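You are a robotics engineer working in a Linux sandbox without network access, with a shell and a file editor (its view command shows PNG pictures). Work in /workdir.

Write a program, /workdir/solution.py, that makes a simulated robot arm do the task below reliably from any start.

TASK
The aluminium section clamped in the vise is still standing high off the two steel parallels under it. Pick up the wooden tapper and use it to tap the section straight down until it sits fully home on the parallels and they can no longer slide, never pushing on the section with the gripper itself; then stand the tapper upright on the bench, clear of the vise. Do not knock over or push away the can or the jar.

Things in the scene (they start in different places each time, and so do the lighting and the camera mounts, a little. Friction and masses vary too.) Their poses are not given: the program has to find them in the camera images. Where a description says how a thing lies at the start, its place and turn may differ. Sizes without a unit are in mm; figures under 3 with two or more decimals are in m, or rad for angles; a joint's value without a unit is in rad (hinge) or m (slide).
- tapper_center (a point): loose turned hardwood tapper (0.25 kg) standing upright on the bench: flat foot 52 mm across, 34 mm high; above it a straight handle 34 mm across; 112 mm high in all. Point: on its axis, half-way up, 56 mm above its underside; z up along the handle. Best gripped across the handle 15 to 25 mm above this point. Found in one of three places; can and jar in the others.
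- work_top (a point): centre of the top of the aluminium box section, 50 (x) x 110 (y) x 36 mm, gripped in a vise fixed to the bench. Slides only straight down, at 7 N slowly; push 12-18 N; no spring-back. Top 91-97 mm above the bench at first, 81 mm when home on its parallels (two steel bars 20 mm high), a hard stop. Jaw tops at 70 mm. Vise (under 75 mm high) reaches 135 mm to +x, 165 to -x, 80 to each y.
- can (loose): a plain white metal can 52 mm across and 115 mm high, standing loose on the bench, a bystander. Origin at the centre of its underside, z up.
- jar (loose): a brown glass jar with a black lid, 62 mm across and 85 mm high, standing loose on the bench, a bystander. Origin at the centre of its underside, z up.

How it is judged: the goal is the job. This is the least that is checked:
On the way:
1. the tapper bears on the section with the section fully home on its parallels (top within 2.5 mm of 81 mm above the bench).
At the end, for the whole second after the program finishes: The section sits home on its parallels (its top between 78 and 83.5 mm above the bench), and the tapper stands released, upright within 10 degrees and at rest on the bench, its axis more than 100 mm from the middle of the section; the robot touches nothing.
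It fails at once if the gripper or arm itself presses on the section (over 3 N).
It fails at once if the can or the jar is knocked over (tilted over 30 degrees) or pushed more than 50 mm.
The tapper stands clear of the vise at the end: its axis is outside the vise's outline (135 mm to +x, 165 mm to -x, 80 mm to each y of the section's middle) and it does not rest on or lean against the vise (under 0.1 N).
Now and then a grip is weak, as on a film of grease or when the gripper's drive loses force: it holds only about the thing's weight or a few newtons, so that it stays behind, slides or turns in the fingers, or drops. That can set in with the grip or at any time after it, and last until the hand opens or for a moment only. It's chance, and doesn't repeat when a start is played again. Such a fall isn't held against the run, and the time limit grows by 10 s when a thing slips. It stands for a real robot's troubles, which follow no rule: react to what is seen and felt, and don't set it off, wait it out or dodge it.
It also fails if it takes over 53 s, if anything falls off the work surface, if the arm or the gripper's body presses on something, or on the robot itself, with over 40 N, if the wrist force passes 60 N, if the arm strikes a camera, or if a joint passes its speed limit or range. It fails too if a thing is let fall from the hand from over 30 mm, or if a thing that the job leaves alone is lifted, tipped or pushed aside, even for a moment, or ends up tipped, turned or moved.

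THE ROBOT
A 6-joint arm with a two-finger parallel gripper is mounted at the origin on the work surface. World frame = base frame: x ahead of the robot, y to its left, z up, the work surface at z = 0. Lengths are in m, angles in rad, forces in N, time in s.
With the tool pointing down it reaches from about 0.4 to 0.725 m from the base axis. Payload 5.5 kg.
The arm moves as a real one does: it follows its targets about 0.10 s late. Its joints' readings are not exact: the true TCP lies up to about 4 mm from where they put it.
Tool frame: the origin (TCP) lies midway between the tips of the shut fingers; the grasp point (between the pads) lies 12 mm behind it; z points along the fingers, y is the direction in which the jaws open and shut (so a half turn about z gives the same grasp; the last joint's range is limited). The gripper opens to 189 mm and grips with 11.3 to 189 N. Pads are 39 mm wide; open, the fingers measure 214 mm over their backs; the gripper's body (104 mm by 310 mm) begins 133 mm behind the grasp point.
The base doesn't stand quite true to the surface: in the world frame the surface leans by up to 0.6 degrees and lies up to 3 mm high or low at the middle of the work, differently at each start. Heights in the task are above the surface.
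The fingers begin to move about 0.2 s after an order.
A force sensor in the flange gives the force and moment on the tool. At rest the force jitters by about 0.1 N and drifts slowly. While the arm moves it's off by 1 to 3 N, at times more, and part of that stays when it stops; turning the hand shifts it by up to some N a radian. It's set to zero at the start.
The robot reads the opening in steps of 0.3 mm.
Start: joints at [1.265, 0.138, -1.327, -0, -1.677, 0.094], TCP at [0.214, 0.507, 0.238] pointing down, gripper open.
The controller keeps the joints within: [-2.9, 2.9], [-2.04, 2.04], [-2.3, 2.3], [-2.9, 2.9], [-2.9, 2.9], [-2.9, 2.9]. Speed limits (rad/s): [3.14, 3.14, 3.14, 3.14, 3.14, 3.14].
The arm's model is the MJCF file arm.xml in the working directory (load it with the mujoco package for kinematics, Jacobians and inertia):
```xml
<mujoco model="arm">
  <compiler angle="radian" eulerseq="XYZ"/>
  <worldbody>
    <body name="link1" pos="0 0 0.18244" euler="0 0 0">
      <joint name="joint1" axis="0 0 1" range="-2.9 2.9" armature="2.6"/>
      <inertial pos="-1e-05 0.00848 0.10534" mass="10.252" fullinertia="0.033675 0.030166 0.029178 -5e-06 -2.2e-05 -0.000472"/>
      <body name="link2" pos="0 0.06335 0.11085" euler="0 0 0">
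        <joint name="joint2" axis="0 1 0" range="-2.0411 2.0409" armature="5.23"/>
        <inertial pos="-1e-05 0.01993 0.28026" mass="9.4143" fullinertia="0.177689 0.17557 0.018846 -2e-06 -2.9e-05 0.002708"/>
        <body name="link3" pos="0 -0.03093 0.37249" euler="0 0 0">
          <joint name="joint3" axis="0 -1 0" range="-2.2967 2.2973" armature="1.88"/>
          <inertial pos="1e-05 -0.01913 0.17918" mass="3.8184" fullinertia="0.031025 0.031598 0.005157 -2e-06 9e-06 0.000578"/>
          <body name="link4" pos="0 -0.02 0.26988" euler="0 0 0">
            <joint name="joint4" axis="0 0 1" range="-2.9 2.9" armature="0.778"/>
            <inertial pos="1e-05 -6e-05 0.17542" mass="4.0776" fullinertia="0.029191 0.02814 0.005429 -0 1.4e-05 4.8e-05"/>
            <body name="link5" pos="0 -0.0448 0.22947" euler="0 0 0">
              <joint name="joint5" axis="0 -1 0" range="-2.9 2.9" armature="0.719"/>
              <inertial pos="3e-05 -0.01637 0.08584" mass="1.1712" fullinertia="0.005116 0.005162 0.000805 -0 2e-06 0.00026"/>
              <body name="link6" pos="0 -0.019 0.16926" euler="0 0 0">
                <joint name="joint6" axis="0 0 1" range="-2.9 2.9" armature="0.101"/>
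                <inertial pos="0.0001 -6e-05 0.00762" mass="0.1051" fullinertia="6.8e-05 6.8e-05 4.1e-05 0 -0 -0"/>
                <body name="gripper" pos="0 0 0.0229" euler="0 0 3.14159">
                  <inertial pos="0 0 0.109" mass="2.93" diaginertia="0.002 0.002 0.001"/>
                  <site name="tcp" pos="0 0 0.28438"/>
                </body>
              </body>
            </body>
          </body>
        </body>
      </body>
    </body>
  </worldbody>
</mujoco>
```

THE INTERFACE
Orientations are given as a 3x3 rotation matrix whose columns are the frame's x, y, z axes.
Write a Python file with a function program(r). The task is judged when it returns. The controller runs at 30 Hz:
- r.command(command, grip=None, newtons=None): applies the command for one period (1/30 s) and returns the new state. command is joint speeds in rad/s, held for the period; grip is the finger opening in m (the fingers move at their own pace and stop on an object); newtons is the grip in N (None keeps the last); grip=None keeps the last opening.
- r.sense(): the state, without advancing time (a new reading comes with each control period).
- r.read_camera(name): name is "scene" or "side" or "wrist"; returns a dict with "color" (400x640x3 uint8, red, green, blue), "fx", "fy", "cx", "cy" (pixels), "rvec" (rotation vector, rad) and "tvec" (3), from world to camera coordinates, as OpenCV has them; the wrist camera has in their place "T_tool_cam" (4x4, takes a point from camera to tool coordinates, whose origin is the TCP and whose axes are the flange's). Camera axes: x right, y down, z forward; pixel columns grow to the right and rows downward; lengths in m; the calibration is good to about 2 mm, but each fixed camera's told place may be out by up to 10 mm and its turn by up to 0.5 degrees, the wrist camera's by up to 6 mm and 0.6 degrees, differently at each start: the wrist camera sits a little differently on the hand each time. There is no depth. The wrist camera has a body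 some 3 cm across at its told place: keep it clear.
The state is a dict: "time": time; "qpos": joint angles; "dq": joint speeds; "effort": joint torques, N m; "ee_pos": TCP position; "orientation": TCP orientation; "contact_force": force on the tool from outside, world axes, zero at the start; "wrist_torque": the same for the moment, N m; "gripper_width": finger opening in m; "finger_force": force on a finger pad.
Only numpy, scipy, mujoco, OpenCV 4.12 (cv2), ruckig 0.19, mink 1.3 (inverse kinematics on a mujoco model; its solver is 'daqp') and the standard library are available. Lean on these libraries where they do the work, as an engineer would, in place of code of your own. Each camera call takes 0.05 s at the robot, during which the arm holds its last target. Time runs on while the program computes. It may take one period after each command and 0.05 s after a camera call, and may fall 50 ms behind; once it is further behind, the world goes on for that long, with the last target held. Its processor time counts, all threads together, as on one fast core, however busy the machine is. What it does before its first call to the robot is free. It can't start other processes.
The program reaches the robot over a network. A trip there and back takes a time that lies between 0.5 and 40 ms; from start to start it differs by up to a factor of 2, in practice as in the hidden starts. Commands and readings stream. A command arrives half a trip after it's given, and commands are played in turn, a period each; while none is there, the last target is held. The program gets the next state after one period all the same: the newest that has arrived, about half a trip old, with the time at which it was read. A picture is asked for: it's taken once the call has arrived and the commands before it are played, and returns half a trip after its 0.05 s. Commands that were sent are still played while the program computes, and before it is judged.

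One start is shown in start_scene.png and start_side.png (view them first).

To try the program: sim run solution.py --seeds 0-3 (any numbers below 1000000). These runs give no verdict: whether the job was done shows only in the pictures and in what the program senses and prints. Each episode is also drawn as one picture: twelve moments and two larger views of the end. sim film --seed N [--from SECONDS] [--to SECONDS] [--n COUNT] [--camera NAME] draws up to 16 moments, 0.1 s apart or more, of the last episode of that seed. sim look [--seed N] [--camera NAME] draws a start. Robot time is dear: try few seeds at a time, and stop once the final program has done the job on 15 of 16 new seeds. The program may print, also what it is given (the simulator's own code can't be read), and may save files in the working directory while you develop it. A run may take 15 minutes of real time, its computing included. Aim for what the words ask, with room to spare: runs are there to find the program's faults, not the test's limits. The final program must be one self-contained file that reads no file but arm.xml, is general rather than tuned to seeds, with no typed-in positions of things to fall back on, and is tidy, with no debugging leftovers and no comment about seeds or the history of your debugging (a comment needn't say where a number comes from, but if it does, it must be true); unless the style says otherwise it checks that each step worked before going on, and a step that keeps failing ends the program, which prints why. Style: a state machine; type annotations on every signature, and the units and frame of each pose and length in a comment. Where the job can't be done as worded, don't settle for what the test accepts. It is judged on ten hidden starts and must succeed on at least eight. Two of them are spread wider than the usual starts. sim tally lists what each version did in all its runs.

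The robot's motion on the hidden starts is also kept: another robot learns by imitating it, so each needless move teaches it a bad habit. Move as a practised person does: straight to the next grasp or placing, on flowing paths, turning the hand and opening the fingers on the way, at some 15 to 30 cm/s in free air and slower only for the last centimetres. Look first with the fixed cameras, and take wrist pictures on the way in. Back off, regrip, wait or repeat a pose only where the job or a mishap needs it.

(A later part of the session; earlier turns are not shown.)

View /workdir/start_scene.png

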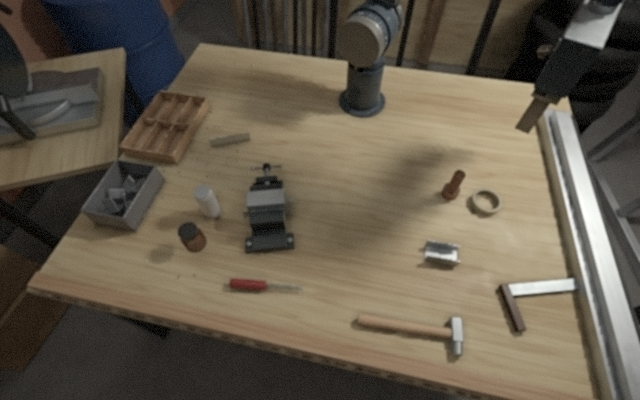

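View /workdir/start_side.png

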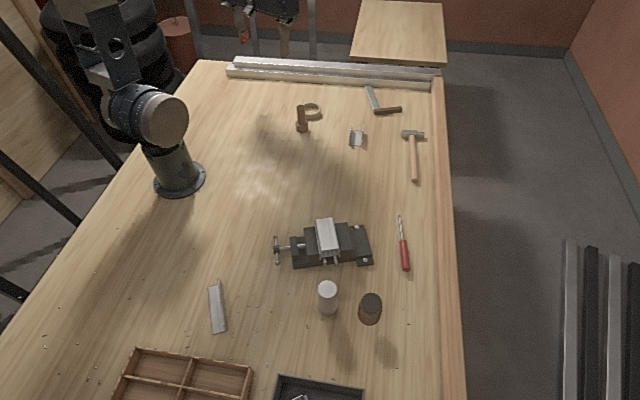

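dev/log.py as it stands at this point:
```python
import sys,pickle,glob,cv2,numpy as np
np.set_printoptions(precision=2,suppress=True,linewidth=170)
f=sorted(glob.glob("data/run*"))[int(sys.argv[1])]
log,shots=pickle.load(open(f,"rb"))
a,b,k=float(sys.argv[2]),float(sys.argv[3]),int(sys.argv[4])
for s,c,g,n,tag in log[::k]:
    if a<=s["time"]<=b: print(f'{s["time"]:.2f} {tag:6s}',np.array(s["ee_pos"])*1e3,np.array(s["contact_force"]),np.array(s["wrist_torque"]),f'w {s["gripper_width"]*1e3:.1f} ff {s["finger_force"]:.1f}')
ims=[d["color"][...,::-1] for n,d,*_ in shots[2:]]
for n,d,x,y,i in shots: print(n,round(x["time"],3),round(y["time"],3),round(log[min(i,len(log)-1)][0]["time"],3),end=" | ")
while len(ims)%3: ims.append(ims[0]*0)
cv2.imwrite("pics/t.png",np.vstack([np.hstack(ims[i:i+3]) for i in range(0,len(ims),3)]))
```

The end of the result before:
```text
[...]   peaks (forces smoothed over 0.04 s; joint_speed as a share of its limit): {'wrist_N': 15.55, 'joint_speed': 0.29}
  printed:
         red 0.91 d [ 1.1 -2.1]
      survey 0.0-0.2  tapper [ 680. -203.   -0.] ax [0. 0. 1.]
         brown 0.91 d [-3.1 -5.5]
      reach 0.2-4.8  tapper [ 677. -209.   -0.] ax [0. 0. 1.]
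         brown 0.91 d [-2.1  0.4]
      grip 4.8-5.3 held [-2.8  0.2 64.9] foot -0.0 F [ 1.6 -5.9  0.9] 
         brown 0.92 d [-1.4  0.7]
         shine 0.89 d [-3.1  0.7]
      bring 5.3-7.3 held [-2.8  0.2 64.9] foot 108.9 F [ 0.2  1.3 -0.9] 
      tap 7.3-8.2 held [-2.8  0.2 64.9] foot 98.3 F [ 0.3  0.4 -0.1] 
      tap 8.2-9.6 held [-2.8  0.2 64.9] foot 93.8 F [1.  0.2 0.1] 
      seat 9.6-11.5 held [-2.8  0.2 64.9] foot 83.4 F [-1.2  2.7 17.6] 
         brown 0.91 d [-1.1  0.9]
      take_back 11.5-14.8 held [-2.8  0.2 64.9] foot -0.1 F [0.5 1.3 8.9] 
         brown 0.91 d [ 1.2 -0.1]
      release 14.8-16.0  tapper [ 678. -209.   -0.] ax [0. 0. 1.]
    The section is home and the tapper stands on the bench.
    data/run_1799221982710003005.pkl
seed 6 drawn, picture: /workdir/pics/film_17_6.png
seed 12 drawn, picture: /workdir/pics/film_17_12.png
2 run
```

```bash
cd /workdir; python3 dev/log.py -2 2.2 16 2
```

View /workdir/pics/film_17_12.png

```text
2.23 reach  [397.09 260.97 185.63] [ 0.12  3.63 -2.69] [-0.1  -0.04  0.08] w 76.0 ff 0.0
2.29 reach  [406.72 248.45 183.82] [0.31 0.56 0.1 ] [-0.17 -0.01  0.08] w 76.0 ff 0.0
2.36 reach  [415.93 236.16 181.4 ] [ 1.2  -0.55 -2.56] [-0.22 -0.04  0.03] w 76.0 ff 0.0
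2.42 reach  [424.11 225.06 178.85] [ 0.89 -0.35 -2.46] [-0.29 -0.11  0.06] w 76.0 ff 0.0
2.49 reach  [430.7  216.14 175.82] [ 3.19 -1.27  1.11] [-0.36 -0.09  0.01] w 76.0 ff 0.0
2.62 reach  [437.04 207.01 167.14] [-0.69  3.3   2.12] [-0.13  0.03  0.07] w 76.0 ff 0.0
2.69 reach  [438.15 205.35 161.16] [0.3  1.95 2.6 ] [-0.22 -0.    0.06] w 76.0 ff 0.0
2.76 reach  [439.14 204.86 151.25] [0.72 1.11 0.74] [-0.19 -0.    0.05] w 76.0 ff 0.0
2.83 reach  [439.54 205.06 140.07] [ 1.18  2.35 -0.63] [-0.12  0.    0.04] w 76.0 ff 0.0
2.89 reach  [439.65 205.12 129.12] [ 0.69  1.22 -0.18] [-0.08  0.02  0.02] w 76.0 ff 0.0
2.96 reach  [439.67 205.13 118.37] [-0.22  1.47 -1.21] [-0.1   0.09  0.06] w 76.0 ff 0.0
3.02 reach  [439.69 205.14 107.68] [ 0.33  1.53 -1.23] [-0.09  0.02  0.06] w 76.0 ff 0.0
3.09 reach  [439.71 205.16  97.01] [1.3  2.13 1.  ] [-0.09  0.02  0.05] w 76.0 ff 0.0
3.16 reach  [439.71 205.15  86.51] [ 0.13  2.14 -0.25] [-0.1   0.02  0.05] w 76.0 ff 0.0
3.23 reach  [439.62 205.12  77.04] [ 0.01  1.77 -1.77] [-0.1  -0.01  0.08] w 76.0 ff 0.0
3.29 grip   [439.38 204.96  69.95] [-0.16  1.73 -2.4 ] [-0.1  -0.01  0.08] w 76.0 ff 0.0
3.36 grip   [439.19 204.84  66.19] [ 0.05  2.   -1.01] [-0.08  0.01  0.05] w 76.0 ff 0.0
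3.42 grip   [439.16 204.83  64.94] [ 0.72  2.24 -0.67] [-0.12  0.04  0.05] w 76.0 ff 0.0
3.49 grip   [439.24 204.88  64.74] [0.31 2.59 0.02] [-0.13  0.    0.06] w 75.0 ff 0.0
3.56 grip   [439.3  204.91  64.72] [0.51 2.69 0.43] [-0.13  0.02  0.06] w 61.7 ff 0.0
3.62 grip   [439.31 204.91  64.69] [0.51 2.53 0.08] [-0.12  0.02  0.05] w 43.6 ff 0.0
3.69 grip   [439.37 204.95  64.62] [ 0.32  1.71 -1.33] [-0.06  0.16  0.07] w 33.1 ff 59.9
3.76 grip   [439.36 204.94  64.6 ] [0.78 2.47 0.3 ] [ 0.07 -0.01  0.06] w 33.1 ff 59.9
3.89 bring  [439.36 204.95  64.6 ] [0.76 2.41 1.39] [ 0.04 -0.01  0.05] w 33.1 ff 59.9
3.96 bring  [439.36 204.94  64.6 ] [0.78 2.49 1.21] [ 0.06 -0.    0.07] w 33.1 ff 59.9
4.03 bring  [439.36 204.94  64.6 ] [0.98 2.73 1.16] [ 0.07 -0.04  0.05] w 33.1 ff 59.9
4.09 bring  [437.39 203.77  64.85] [ 0.4   3.72 -7.25] [-0.04 -0.09  0.06] w 33.1 ff 59.9
4.16 bring  [434.64 202.11  70.07] [-1.56  1.32 -8.76] [-0.26  0.28  0.05] w 33.1 ff 59.9
4.22 bring  [434.95 202.29  81.64] [-0.34  3.13 -5.74] [-0.08 -0.04  0.08] w 33.1 ff 59.9
4.29 bring  [435.56 202.66  96.72] [-0.32  2.68 -5.18] [-0.06 -0.03  0.05] w 33.1 ff 59.9
4.36 bring  [435.89 202.87 114.14] [ 1.08  2.76 -5.8 ] [-0.09 -0.    0.03] w 33.1 ff 59.9
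4.42 bring  [436.36 202.9  132.53] [-0.49  2.37 -3.3 ] [-0.02 -0.    0.06] w 33.1 ff 59.9
4.49 bring  [437.77 202.38 150.37] [-1.53  2.62 -1.46] [0.   0.22 0.07] w 33.1 ff 59.9
4.56 bring  [441.53 200.72 167.1 ] [-2.04  3.03  0.92] [0.08 0.33 0.07] w 33.1 ff 59.9
4.62 bring  [448.41 197.34 180.19] [-2.52  3.86 -0.25] [0.11 0.36 0.08] w 33.1 ff 59.9
4.69 bring  [458.36 191.85 188.62] [-1.39  4.29  0.81] [0.07 0.36 0.07] w 33.1 ff 59.9
4.76 bring  [471.33 184.51 193.02] [-0.41  4.61 -1.51] [0.02 0.25 0.07] w 33.1 ff 59.9
4.83 bring  [486.36 175.9  194.57] [ 0.89  1.32 -0.72] [-0.01  0.09  0.03] w 33.1 ff 59.9
4.89 bring  [502.2  166.68 194.78] [ 0.7   3.43 -3.26] [-0.14  0.06  0.06] w 33.1 ff 59.9
4.96 bring  [518.26 157.35 194.73] [ 0.19  4.3  -3.1 ] [-0.13  0.03  0.09] w 33.1 ff 59.9
5.03 bring  [534.4  148.01 194.7 ] [ 1.58  2.82 -2.61] [-0.13  0.    0.07] w 33.1 ff 59.9
5.09 bring  [550.58 138.7  194.71] [-0.7   1.62 -2.51] [-0.11  0.02  0.08] w 33.1 ff 59.9
5.16 bring  [566.77 129.43 194.74] [-0.32  3.17 -2.44] [-0.1   0.01  0.07] w 33.1 ff 59.9
5.22 bring  [582.95 120.15 194.75] [ 0.06  3.53 -2.4 ] [-0.14 -0.01  0.09] w 33.1 ff 59.9
5.29 bring  [598.87 111.01 194.74] [ 1.77  1.78 -2.63] [-0.18 -0.1   0.07] w 33.1 ff 59.9
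5.36 bring  [613.59 102.51 194.66] [ 3.4   1.39 -2.63] [-0.22 -0.24  0.03] w 33.1 ff 59.9
5.42 bring  [625.77  95.37 194.52] [ 1.68  1.82 -4.3 ] [-0.33 -0.35  0.07] w 33.1 ff 59.9
5.56 bring  [638.58  87.82 194.43] [ 0.9   1.8  -3.39] [-0.14  0.02  0.06] w 33.1 ff 59.9
5.62 bring  [641.57  86.65 194.55] [ 2.51  2.61 -2.72] [-0.14 -0.23  0.08] w 33.1 ff 59.9
5.69 bring  [643.06  85.69 192.84] [ 1.06  1.09 -2.36] [-0.22  0.02  0.07] w 33.1 ff 59.9
5.76 bring  [645.2   85.87 189.74] [-0.48  1.65 -3.89] [-0.21  0.26  0.07] w 33.1 ff 59.9
5.83 bring  [650.01  86.92 186.77] [2.39 2.25 0.58] [-0.05 -0.14  0.07] w 33.1 ff 59.9
5.89 bring  [652.69  87.49 181.94] [ 3.11  2.16 -2.76] [-0.08 -0.14  0.05] w 33.1 ff 59.9
5.96 bring  [653.13  87.6  177.1 ] [ 2.17  2.45 -3.67] [-0.12  0.    0.07] w 33.1 ff 59.9
6.03 tap    [652.82  87.52 173.8 ] [ 1.26  2.77 -3.97] [-0.13  0.08  0.09] w 33.1 ff 59.9
6.09 tap    [652.52  87.46 171.5 ] [ 2.03  1.67 -1.64] [-0.11  0.08  0.06] w 33.1 ff 59.9
6.16 tap    [652.25  87.41 169.39] [ 0.87  1.59 -2.12] [-0.1   0.04  0.06] w 33.1 ff 59.9
6.22 tap    [652.04  87.34 167.39] [ 0.4   2.1  -2.99] [-0.1   0.06  0.06] w 33.1 ff 59.9
6.29 tap    [651.88  87.31 165.49] [ 0.3   1.94 -2.73] [-0.09  0.04  0.05] w 33.1 ff 59.9
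6.36 tap    [651.76  87.29 163.66] [ 1.87  1.5  -3.33] [-0.08  0.08  0.03] w 33.1 ff 59.9
6.42 tap    [651.75  87.26 162.06] [1.53 0.27 2.67] [-0.33  0.26  0.04] w 33.1 ff 59.9
6.49 tap    [651.75  87.27 160.74] [1.49 0.8  1.58] [-0.29  0.14  0.06] w 33.1 ff 59.9
6.56 tap    [651.74  87.28 160.04] [0.76 0.67 1.72] [-0.22  0.02  0.02] w 33.1 ff 59.9
6.62 tap    [651.73  87.27 159.73] [1.54 0.78 1.56] [-0.18 -0.03  0.01] w 33.1 ff 59.9
6.69 tap    [651.72  87.26 159.65] [1.66 0.89 1.73] [-0.14 -0.07  0.02] w 33.1 ff 59.9
6.76 tap    [651.72  87.27 159.65] [1.49 0.92 1.71] [-0.13 -0.06  0.02] w 33.1 ff 59.9
6.83 tap    [651.63  87.26 159.65] [3.9  2.04 1.17] [ 0.13 -0.64  0.02] w 33.1 ff 59.9
6.89 tap    [649.87  86.89 160.19] [ 0.3   2.27 -4.35] [-0.14  0.19  0.05] w 33.1 ff 59.9
6.96 tap    [649.21  86.74 162.06] [ 1.71  3.08 -2.2 ] [-0.15  0.17  0.04] w 33.1 ff 59.9
7.03 tap    [649.79  86.87 163.51] [ 2.29  2.51 -1.51] [-0.13  0.07  0.08] w 33.1 ff 59.9
7.09 tap    [650.    86.9  163.74] [ 1.96  2.59 -3.58] [-0.12  0.1   0.07] w 33.1 ff 59.9
7.16 tap    [650.02  86.92 163.76] [ 1.79  2.47 -2.81] [-0.12  0.04  0.07] w 33.1 ff 59.9
7.22 tap    [650.93  87.11 163.75] [ 0.3   2.34 -2.26] [-0.14  0.12  0.07] w 33.1 ff 59.9
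7.29 tap    [652.92  87.54 163.75] [ 1.18  2.44 -1.34] [-0.05 -0.14  0.07] w 33.1 ff 59.9
7.36 tap    [653.66  87.69 162.48] [ 0.97  1.36 -1.24] [-0.12 -0.08  0.05] w 33.1 ff 59.9
7.42 tap    [653.25  87.82 160.29] [ 1.7   1.32 -1.65] [-0.1   0.06  0.05] w 33.1 ff 59.9
7.49 tap    [653.05  87.88 158.24] [1.89 0.78 3.92] [-0.27 -0.4   0.02] w 33.1 ff 59.9
7.56 tap    [652.85  87.9  156.48] [2.93 1.31 1.7 ] [ 0.01 -0.48  0.01] w 33.1 ff 59.9
7.62 tap    [652.45  87.91 155.64] [2.45 2.23 2.7 ] [ 0.09 -0.42  0.03] w 33.1 ff 59.9
7.69 tap    [652.18  87.9  155.34] [1.93 1.59 1.01] [ 0.03 -0.27  0.03] w 33.1 ff 59.9
7.76 tap    [652.18  87.9  155.34] [2.13 1.71 1.05] [ 0.   -0.32  0.03] w 33.1 ff 59.9
7.83 tap    [651.3   87.72 155.35] [3.55 2.67 2.24] [ 0.2  -0.58  0.02] w 33.1 ff 59.9
7.89 tap    [649.15  87.26 156.11] [ 0.37  1.08 -3.8 ] [-0.1   0.27  0.03] w 33.1 ff 59.9
7.96 tap    [649.03  87.23 157.61] [ 0.62  1.82 -2.53] [-0.09  0.07  0.06] w 33.1 ff 59.9
8.03 tap    [649.68  87.37 158.55] [ 1.89  1.64 -2.12] [-0.08 -0.09  0.04] w 33.1 ff 59.9
8.09 tap    [649.73  87.38 158.6 ] [ 1.06  1.86 -2.38] [-0.09  0.01  0.05] w 33.1 ff 59.9
8.16 tap    [649.73  87.39 158.61] [ 1.11  1.92 -2.26] [-0.09  0.02  0.05] w 33.1 ff 59.9
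8.22 tap    [650.19  87.49 158.6 ] [ 0.4   2.6  -3.38] [-0.13  0.14  0.06] w 33.1 ff 59.9
8.29 tap    [651.7   87.81 158.6 ] [ 0.82  1.42 -2.9 ] [-0.1   0.01  0.07] w 33.1 ff 59.9
8.36 seat   [653.11  88.11 158.61] [ 0.73  1.7  -3.25] [-0.09 -0.01  0.07] w 33.1 ff 59.9
8.43 seat   [653.75  88.25 158.24] [ 1.36  1.89 -2.6 ] [-0.08 -0.01  0.06] w 33.1 ff 59.9
8.49 seat   [653.32  88.17 157.2 ] [ 1.51  2.51 -3.62] [-0.13  0.08  0.06] w 33.1 ff 59.9
8.56 seat   [652.82  88.05 156.14] [ 0.76  2.56 -3.04] [-0.14  0.07  0.08] w 33.1 ff 59.9
8.62 seat   [652.46  87.97 155.25] [1.24 2.3  1.18] [-0.08 -0.28  0.08] w 33.1 ff 59.9
8.69 seat   [652.44  87.95 154.65] [1.79 2.42 2.29] [-0.05 -0.32  0.05] w 33.1 ff 59.9
8.76 seat   [652.36  87.94 154.04] [2.7  2.78 2.21] [ 0.07 -0.47  0.06] w 33.1 ff 59.9
8.82 seat   [652.15  87.9  153.45] [2.63 2.94 1.55] [ 0.13 -0.48  0.05] w 33.1 ff 59.9
8.89 seat   [651.96  87.87 153.12] [1.36 2.6  2.34] [ 0.12 -0.45  0.07] w 33.1 ff 59.9
8.96 seat   [651.86  87.84 152.76] [1.59 2.59 2.16] [ 0.13 -0.45  0.07] w 33.1 ff 59.9
9.03 seat   [651.78  87.82 152.37] [2.11 2.96 2.59] [ 0.14 -0.45  0.06] w 33.1 ff 59.9
9.09 seat   [651.71  87.81 151.96] [2.14 2.81 2.71] [ 0.13 -0.44  0.07] w 33.1 ff 59.9
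9.16 seat   [651.66  87.81 151.58] [2.28 2.69 2.63] [ 0.13 -0.45  0.05] w 33.1 ff 59.9
9.22 seat   [651.64  87.8  151.23] [2.23 2.28 3.1 ] [ 0.14 -0.46  0.05] w 33.1 ff 59.9
9.29 seat   [651.63  87.79 150.89] [2.64 2.64 2.95] [ 0.15 -0.48  0.05] w 33.1 ff 59.9
9.36 seat   [651.63  87.78 150.57] [2.44 2.41 2.84] [ 0.16 -0.51  0.03] w 33.1 ff 59.9
9.43 seat   [651.61  87.79 150.25] [1.84 2.09 2.48] [ 0.15 -0.44  0.03] w 33.1 ff 59.9
9.49 seat   [651.57  87.77 149.91] [2.29 2.01 2.81] [ 0.16 -0.48  0.03] w 33.1 ff 59.9
9.56 seat   [651.58  87.79 149.59] [2.69 1.85 2.77] [ 0.14 -0.45  0.02] w 33.1 ff 59.9
9.62 seat   [651.58  87.77 149.27] [2.51 2.1  2.93] [ 0.14 -0.46  0.03] w 33.1 ff 59.9
9.69 seat   [651.58  87.79 148.96] [2.25 1.9  2.42] [ 0.11 -0.45  0.04] w 33.1 ff 59.9
9.76 seat   [651.58  87.78 148.63] [2.06 1.83 2.69] [ 0.12 -0.45  0.03] w 33.1 ff 59.9
9.82 seat   [651.58  87.78 148.31] [2.12 1.93 2.53] [ 0.1  -0.45  0.02] w 33.1 ff 59.9
9.89 seat   [651.58  87.78 147.98] [2.07 1.63 2.29] [ 0.1  -0.42  0.02] w 33.1 ff 59.9
9.96 seat   [651.59  87.77 147.66] [2.03 2.13 2.49] [ 0.09 -0.45  0.04] w 33.1 ff 59.9
10.03 seat   [651.58  87.78 147.33] [2.06 2.04 2.61] [ 0.06 -0.41  0.05] w 33.1 ff 59.9
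10.09 seat   [651.58  87.78 147.01] [2.04 1.91 1.7 ] [ 0.04 -0.39  0.04] w 33.1 ff 59.9
10.16 seat   [651.61  87.76 146.79] [1.36 1.13 8.8 ] [-0.27 -0.06  0.05] w 33.1 ff 59.9
10.22 seat   [651.64  87.75 146.75] [ 0.35  0.08 14.79] [-0.57  0.25  0.06] w 33.1 ff 59.9
10.29 seat   [651.66  87.75 146.73] [-0.24 -0.4  16.13] [-0.68  0.39  0.07] w 33.1 ff 59.9
10.36 seat   [651.67  87.75 146.75] [-0.19 -0.35 16.4 ] [-0.68  0.4   0.05] w 33.1 ff 59.9
10.43 seat   [651.66  87.74 146.73] [-0.24 -0.4  16.31] [-0.68  0.4   0.06] w 33.1 ff 59.9
10.49 take_b [651.67  87.75 146.74] [ 0.05 -0.33 16.2 ] [-0.67  0.39  0.05] w 33.1 ff 59.9
10.56 take_b [651.67  87.75 146.73] [-0.17 -0.27 16.3 ] [-0.67  0.39  0.06] w 33.1 ff 59.9
10.62 take_b [651.67  87.75 146.74] [-0.15 -0.21 16.1 ] [-0.66  0.39  0.05] w 33.1 ff 59.9
10.69 take_b [651.43  87.75 146.77] [4.67 2.83 6.71] [ 0.29 -1.11  0.05] w 33.1 ff 59.9
10.76 take_b [649.22  87.29 149.49] [ 0.07  0.41 -7.44] [-0.06  0.22  0.05] w 33.1 ff 59.9
10.82 take_b [648.6   87.14 158.08] [ 1.44  1.9  -5.09] [-0.14  0.12  0.06] w 33.1 ff 59.9
10.89 take_b [649.41  87.32 169.65] [ 0.4   2.36 -3.22] [-0.09 -0.01  0.05] w 33.1 ff 59.9
10.96 take_b [650.01  87.44 181.11] [ 0.89  2.72 -1.25] [-0.07  0.01  0.05] w 33.1 ff 59.9
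11.03 take_b [650.41  87.52 191.03] [ 2.09  2.07 -0.13] [-0.12  0.05  0.07] w 33.1 ff 59.9
11.09 take_b [650.83  87.62 197.42] [1.81 2.37 0.17] [-0.12  0.03  0.08] w 33.1 ff 59.9
11.16 take_b [650.68  87.66 199.82] [ 1.63 -0.    0.38] [-0.21 -0.12  0.05] w 33.1 ff 59.9
11.22 take_b [649.99  88.84 200.28] [ 5.9  -0.17 -3.02] [-0.23 -0.66  0.02] w 33.1 ff 59.9
11.29 take_b [644.85  91.41 201.15] [ 2.53  0.77 -3.81] [-0.32 -0.26  0.07] w 33.1 ff 59.9
11.36 take_b [636.54  95.97 201.29] [ 2.53  1.66 -4.39] [-0.34 -0.29  0.07] w 33.1 ff 59.9
11.43 take_b [625.2  102.52 201.44] [ 2.83  1.09 -3.31] [-0.28 -0.24  0.04] w 33.1 ff 59.9
11.49 take_b [611.03 110.66 201.72] [ 0.46  0.44 -3.1 ] [-0.17 -0.13  0.03] w 33.1 ff 59.9
11.56 take_b [595.31 119.62 202.  ] [ 0.88  2.32 -1.45] [-0.18 -0.02  0.09] w 33.1 ff 59.9
11.62 take_b [579.12 128.82 202.22] [ 1.9   1.38 -2.26] [-0.11  0.05  0.05] w 33.1 ff 59.9
11.69 take_b [562.82 138.   202.35] [ 0.19  3.74 -3.4 ] [-0.15  0.03  0.08] w 33.1 ff 59.9
11.76 take_b [546.49 147.16 202.41] [-0.7   3.46 -4.37] [-0.11  0.01  0.07] w 33.1 ff 59.9
11.82 take_b [530.15 156.29 202.45] [ 0.06  1.24 -4.6 ] [-0.13  0.08  0.05] w 33.1 ff 59.9
11.89 take_b [513.83 165.41 202.48] [ 1.89  2.75 -4.45] [-0.13  0.05  0.06] w 33.1 ff 59.9
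11.96 take_b [497.56 174.5  202.33] [ 0.77  2.55 -2.56] [-0.1   0.14  0.03] w 33.1 ff 59.9
12.03 take_b [481.91 183.27 201.05] [-0.06  1.54  0.15] [-0.    0.22  0.06] w 33.1 ff 59.9
12.09 take_b [468.11 191.04 197.16] [-0.33  3.15  0.31] [0.09 0.36 0.03] w 33.1 ff 59.9
12.16 take_b [457.24 197.23 189.57] [-0.37  3.66  0.73] [0.09 0.41 0.05] w 33.1 ff 59.9
12.22 take_b [449.74 201.51 178.13] [-3.49  3.29 -1.3 ] [0.11 0.39 0.05] w 33.1 ff 59.9
12.29 take_b [445.53 203.93 163.79] [-0.28  4.05 -1.5 ] [0.05 0.31 0.06] w 33.1 ff 59.9
12.36 take_b [443.82 204.88 148.32] [ 0.91  1.65 -5.23] [-0.05  0.17  0.05] w 33.1 ff 59.9
12.43 take_b [443.71 205.3  134.51] [ 0.17  2.32 -4.17] [-0.07  0.05  0.03] w 33.1 ff 59.9
12.56 take_b [443.58 205.26 113.75] [ 0.61  3.18 -7.94] [-0.12  0.    0.06] w 33.1 ff 59.9
12.62 take_b [443.33 205.09 109.48] [-0.01  3.4  -1.69] [-0.19  0.06  0.08] w 33.1 ff 59.9
12.69 take_b [443.3  205.07 104.3 ] [ 0.24  3.43 -2.88] [-0.1  -0.02  0.07] w 33.1 ff 59.9
12.76 take_b [443.01 204.91  98.79] [ 0.16  2.43 -1.5 ] [-0.11  0.01  0.05] w 33.1 ff 59.9
12.82 take_b [442.76 204.75  92.61] [-0.66  2.51 -1.49] [-0.12  0.01  0.07] w 33.1 ff 59.9
12.89 take_b [442.54 204.62  85.73] [ 0.97  3.37 -1.84] [-0.11  0.01  0.07] w 33.1 ff 59.9
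12.96 take_b [442.26 204.46  79.37] [ 0.32  2.01 -5.07] [-0.11  0.01  0.07] w 33.1 ff 59.9
13.03 take_b [441.99 204.3   75.04] [ 0.87  2.57 -4.14] [-0.14  0.    0.08] w 33.1 ff 59.9
13.09 take_b [441.88 204.24  72.98] [ 0.15  2.3  -3.37] [-0.14  0.02  0.07] w 33.1 ff 59.9
13.16 take_b [441.97 204.29  72.09] [ 0.15  2.45 -2.96] [-0.12 -0.01  0.08] w 33.1 ff 59.9
13.22 take_b [442.06 204.34  71.46] [ 0.21  2.52 -2.62] [-0.13 -0.01  0.08] w 33.1 ff 59.9
13.29 take_b [442.1  204.35  70.81] [-0.05  2.97 -2.85] [-0.14 -0.04  0.1 ] w 33.1 ff 59.9
13.36 take_b [442.08 204.36  70.12] [ 0.42  2.91 -2.94] [-0.13 -0.01  0.06] w 33.1 ff 59.9
13.43 take_b [442.08 204.36  69.44] [ 0.25  2.62 -2.83] [-0.13 -0.01  0.08] w 33.1 ff 59.9
13.49 take_b [442.05 204.34  68.73] [ 0.02  2.27 -2.88] [-0.12 -0.02  0.06] w 33.1 ff 59.9
13.56 take_b [442.05 204.34  68.05] [-0.3   2.09 -2.25] [-0.11 -0.03  0.07] w 33.1 ff 59.9
13.62 take_b [442.05 204.32  67.37] [ 0.44  2.08 -2.28] [-0.09  0.    0.05] w 33.1 ff 59.9
13.69 take_b [442.04 204.32  66.69] [-0.05  1.88 -2.18] [-0.11 -0.01  0.07] w 33.1 ff 59.9
13.76 take_b [442.01 204.31  66.  ] [ 0.45  2.17 -2.77] [-0.12 -0.    0.07] w 33.1 ff 59.9
13.82 take_b [442.03 204.32  65.34] [ 0.31  2.18 -2.01] [-0.11  0.    0.07] w 33.1 ff 59.9
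13.89 take_b [442.02 204.32  64.67] [ 0.27  2.3  -1.77] [-0.1  -0.01  0.06] w 33.1 ff 59.9
13.96 releas [442.06 204.29  64.53] [-2.52 -0.99 16.32] [-0.98  0.92  0.07] w 33.1 ff 59.9
14.03 releas [442.11 204.31  64.51] [-3.77 -2.12 21.8 ] [-1.32  1.33  0.07] w 33.1 ff 59.9
14.09 releas [442.1  204.32  64.51] [-4.18 -2.14 22.05] [-1.36  1.43  0.06] w 33.1 ff 59.9
14.16 releas [442.19 204.42  64.41] [0.43 3.35 1.42] [-0.02  0.07  0.06] w 34.4 ff 0.3
14.22 releas [442.43 204.55  63.76] [1.37 1.65 0.31] [-0.09 -0.06  0.06] w 47.4 ff 0.0
14.29 releas [442.23 204.43  63.47] [0.69 1.97 0.66] [-0.12  0.02  0.05] w 65.3 ff 0.0
14.36 releas [442.16 204.4   63.38] [0.29 2.34 0.45] [-0.1   0.03  0.06] w 73.4 ff 0.0
14.43 releas [442.17 204.39  63.38] [0.57 2.35 0.72] [-0.09 -0.    0.07] w 75.5 ff 0.0
14.49 releas [441.64 204.09  63.39] [2.41 3.83 1.16] [ 0.12 -0.32  0.05] w 75.7 ff 0.0
14.56 releas [438.5  202.23  65.52] [ 0.37  1.98 -6.21] [-0.24  0.27  0.05] w 76.0 ff 0.0
14.62 releas [437.96 201.9   74.58] [ 0.57  2.96 -2.61] [-0.13  0.04  0.06] w 76.0 ff 0.0
14.69 releas [438.64 202.3   87.87] [ 0.4   3.37 -2.17] [-0.07 -0.01  0.04] w 76.0 ff 0.0
14.76 releas [439.03 202.52 103.27] [ 1.04  1.83 -1.18] [-0.07  0.04  0.02] w 76.0 ff 0.0
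14.82 releas [439.31 202.68 119.42] [1.66 2.39 2.24] [-0.1  -0.01  0.06] w 76.0 ff 0.0
14.89 releas [439.55 202.82 134.65] [-1.45  2.2   2.23] [-0.1   0.05  0.05] w 76.0 ff 0.0
14.96 releas [439.75 202.96 147.27] [-0.07  0.7   1.76] [-0.07  0.01  0.05] w 76.0 ff 0.0
15.03 releas [439.94 203.08 156.42] [0.96 0.79 0.27] [-0.1   0.03  0.04] w 76.0 ff 0.0
15.09 releas [440.35 203.32 162.29] [0.38 1.67 1.65] [-0.08  0.04  0.03] w 76.0 ff 0.0
scene 0.0 0.058 0.625 | side 0.058 0.117 0.625 | wrist 0.117 0.183 0.625 | wrist 2.492 2.558 2.592 | wrist 3.758 3.825 3.858 | wrist 5.425 5.492 5.525 | wrist 12.458 12.525 12.558 | wrist 15.125 15.192 15.125 |
```

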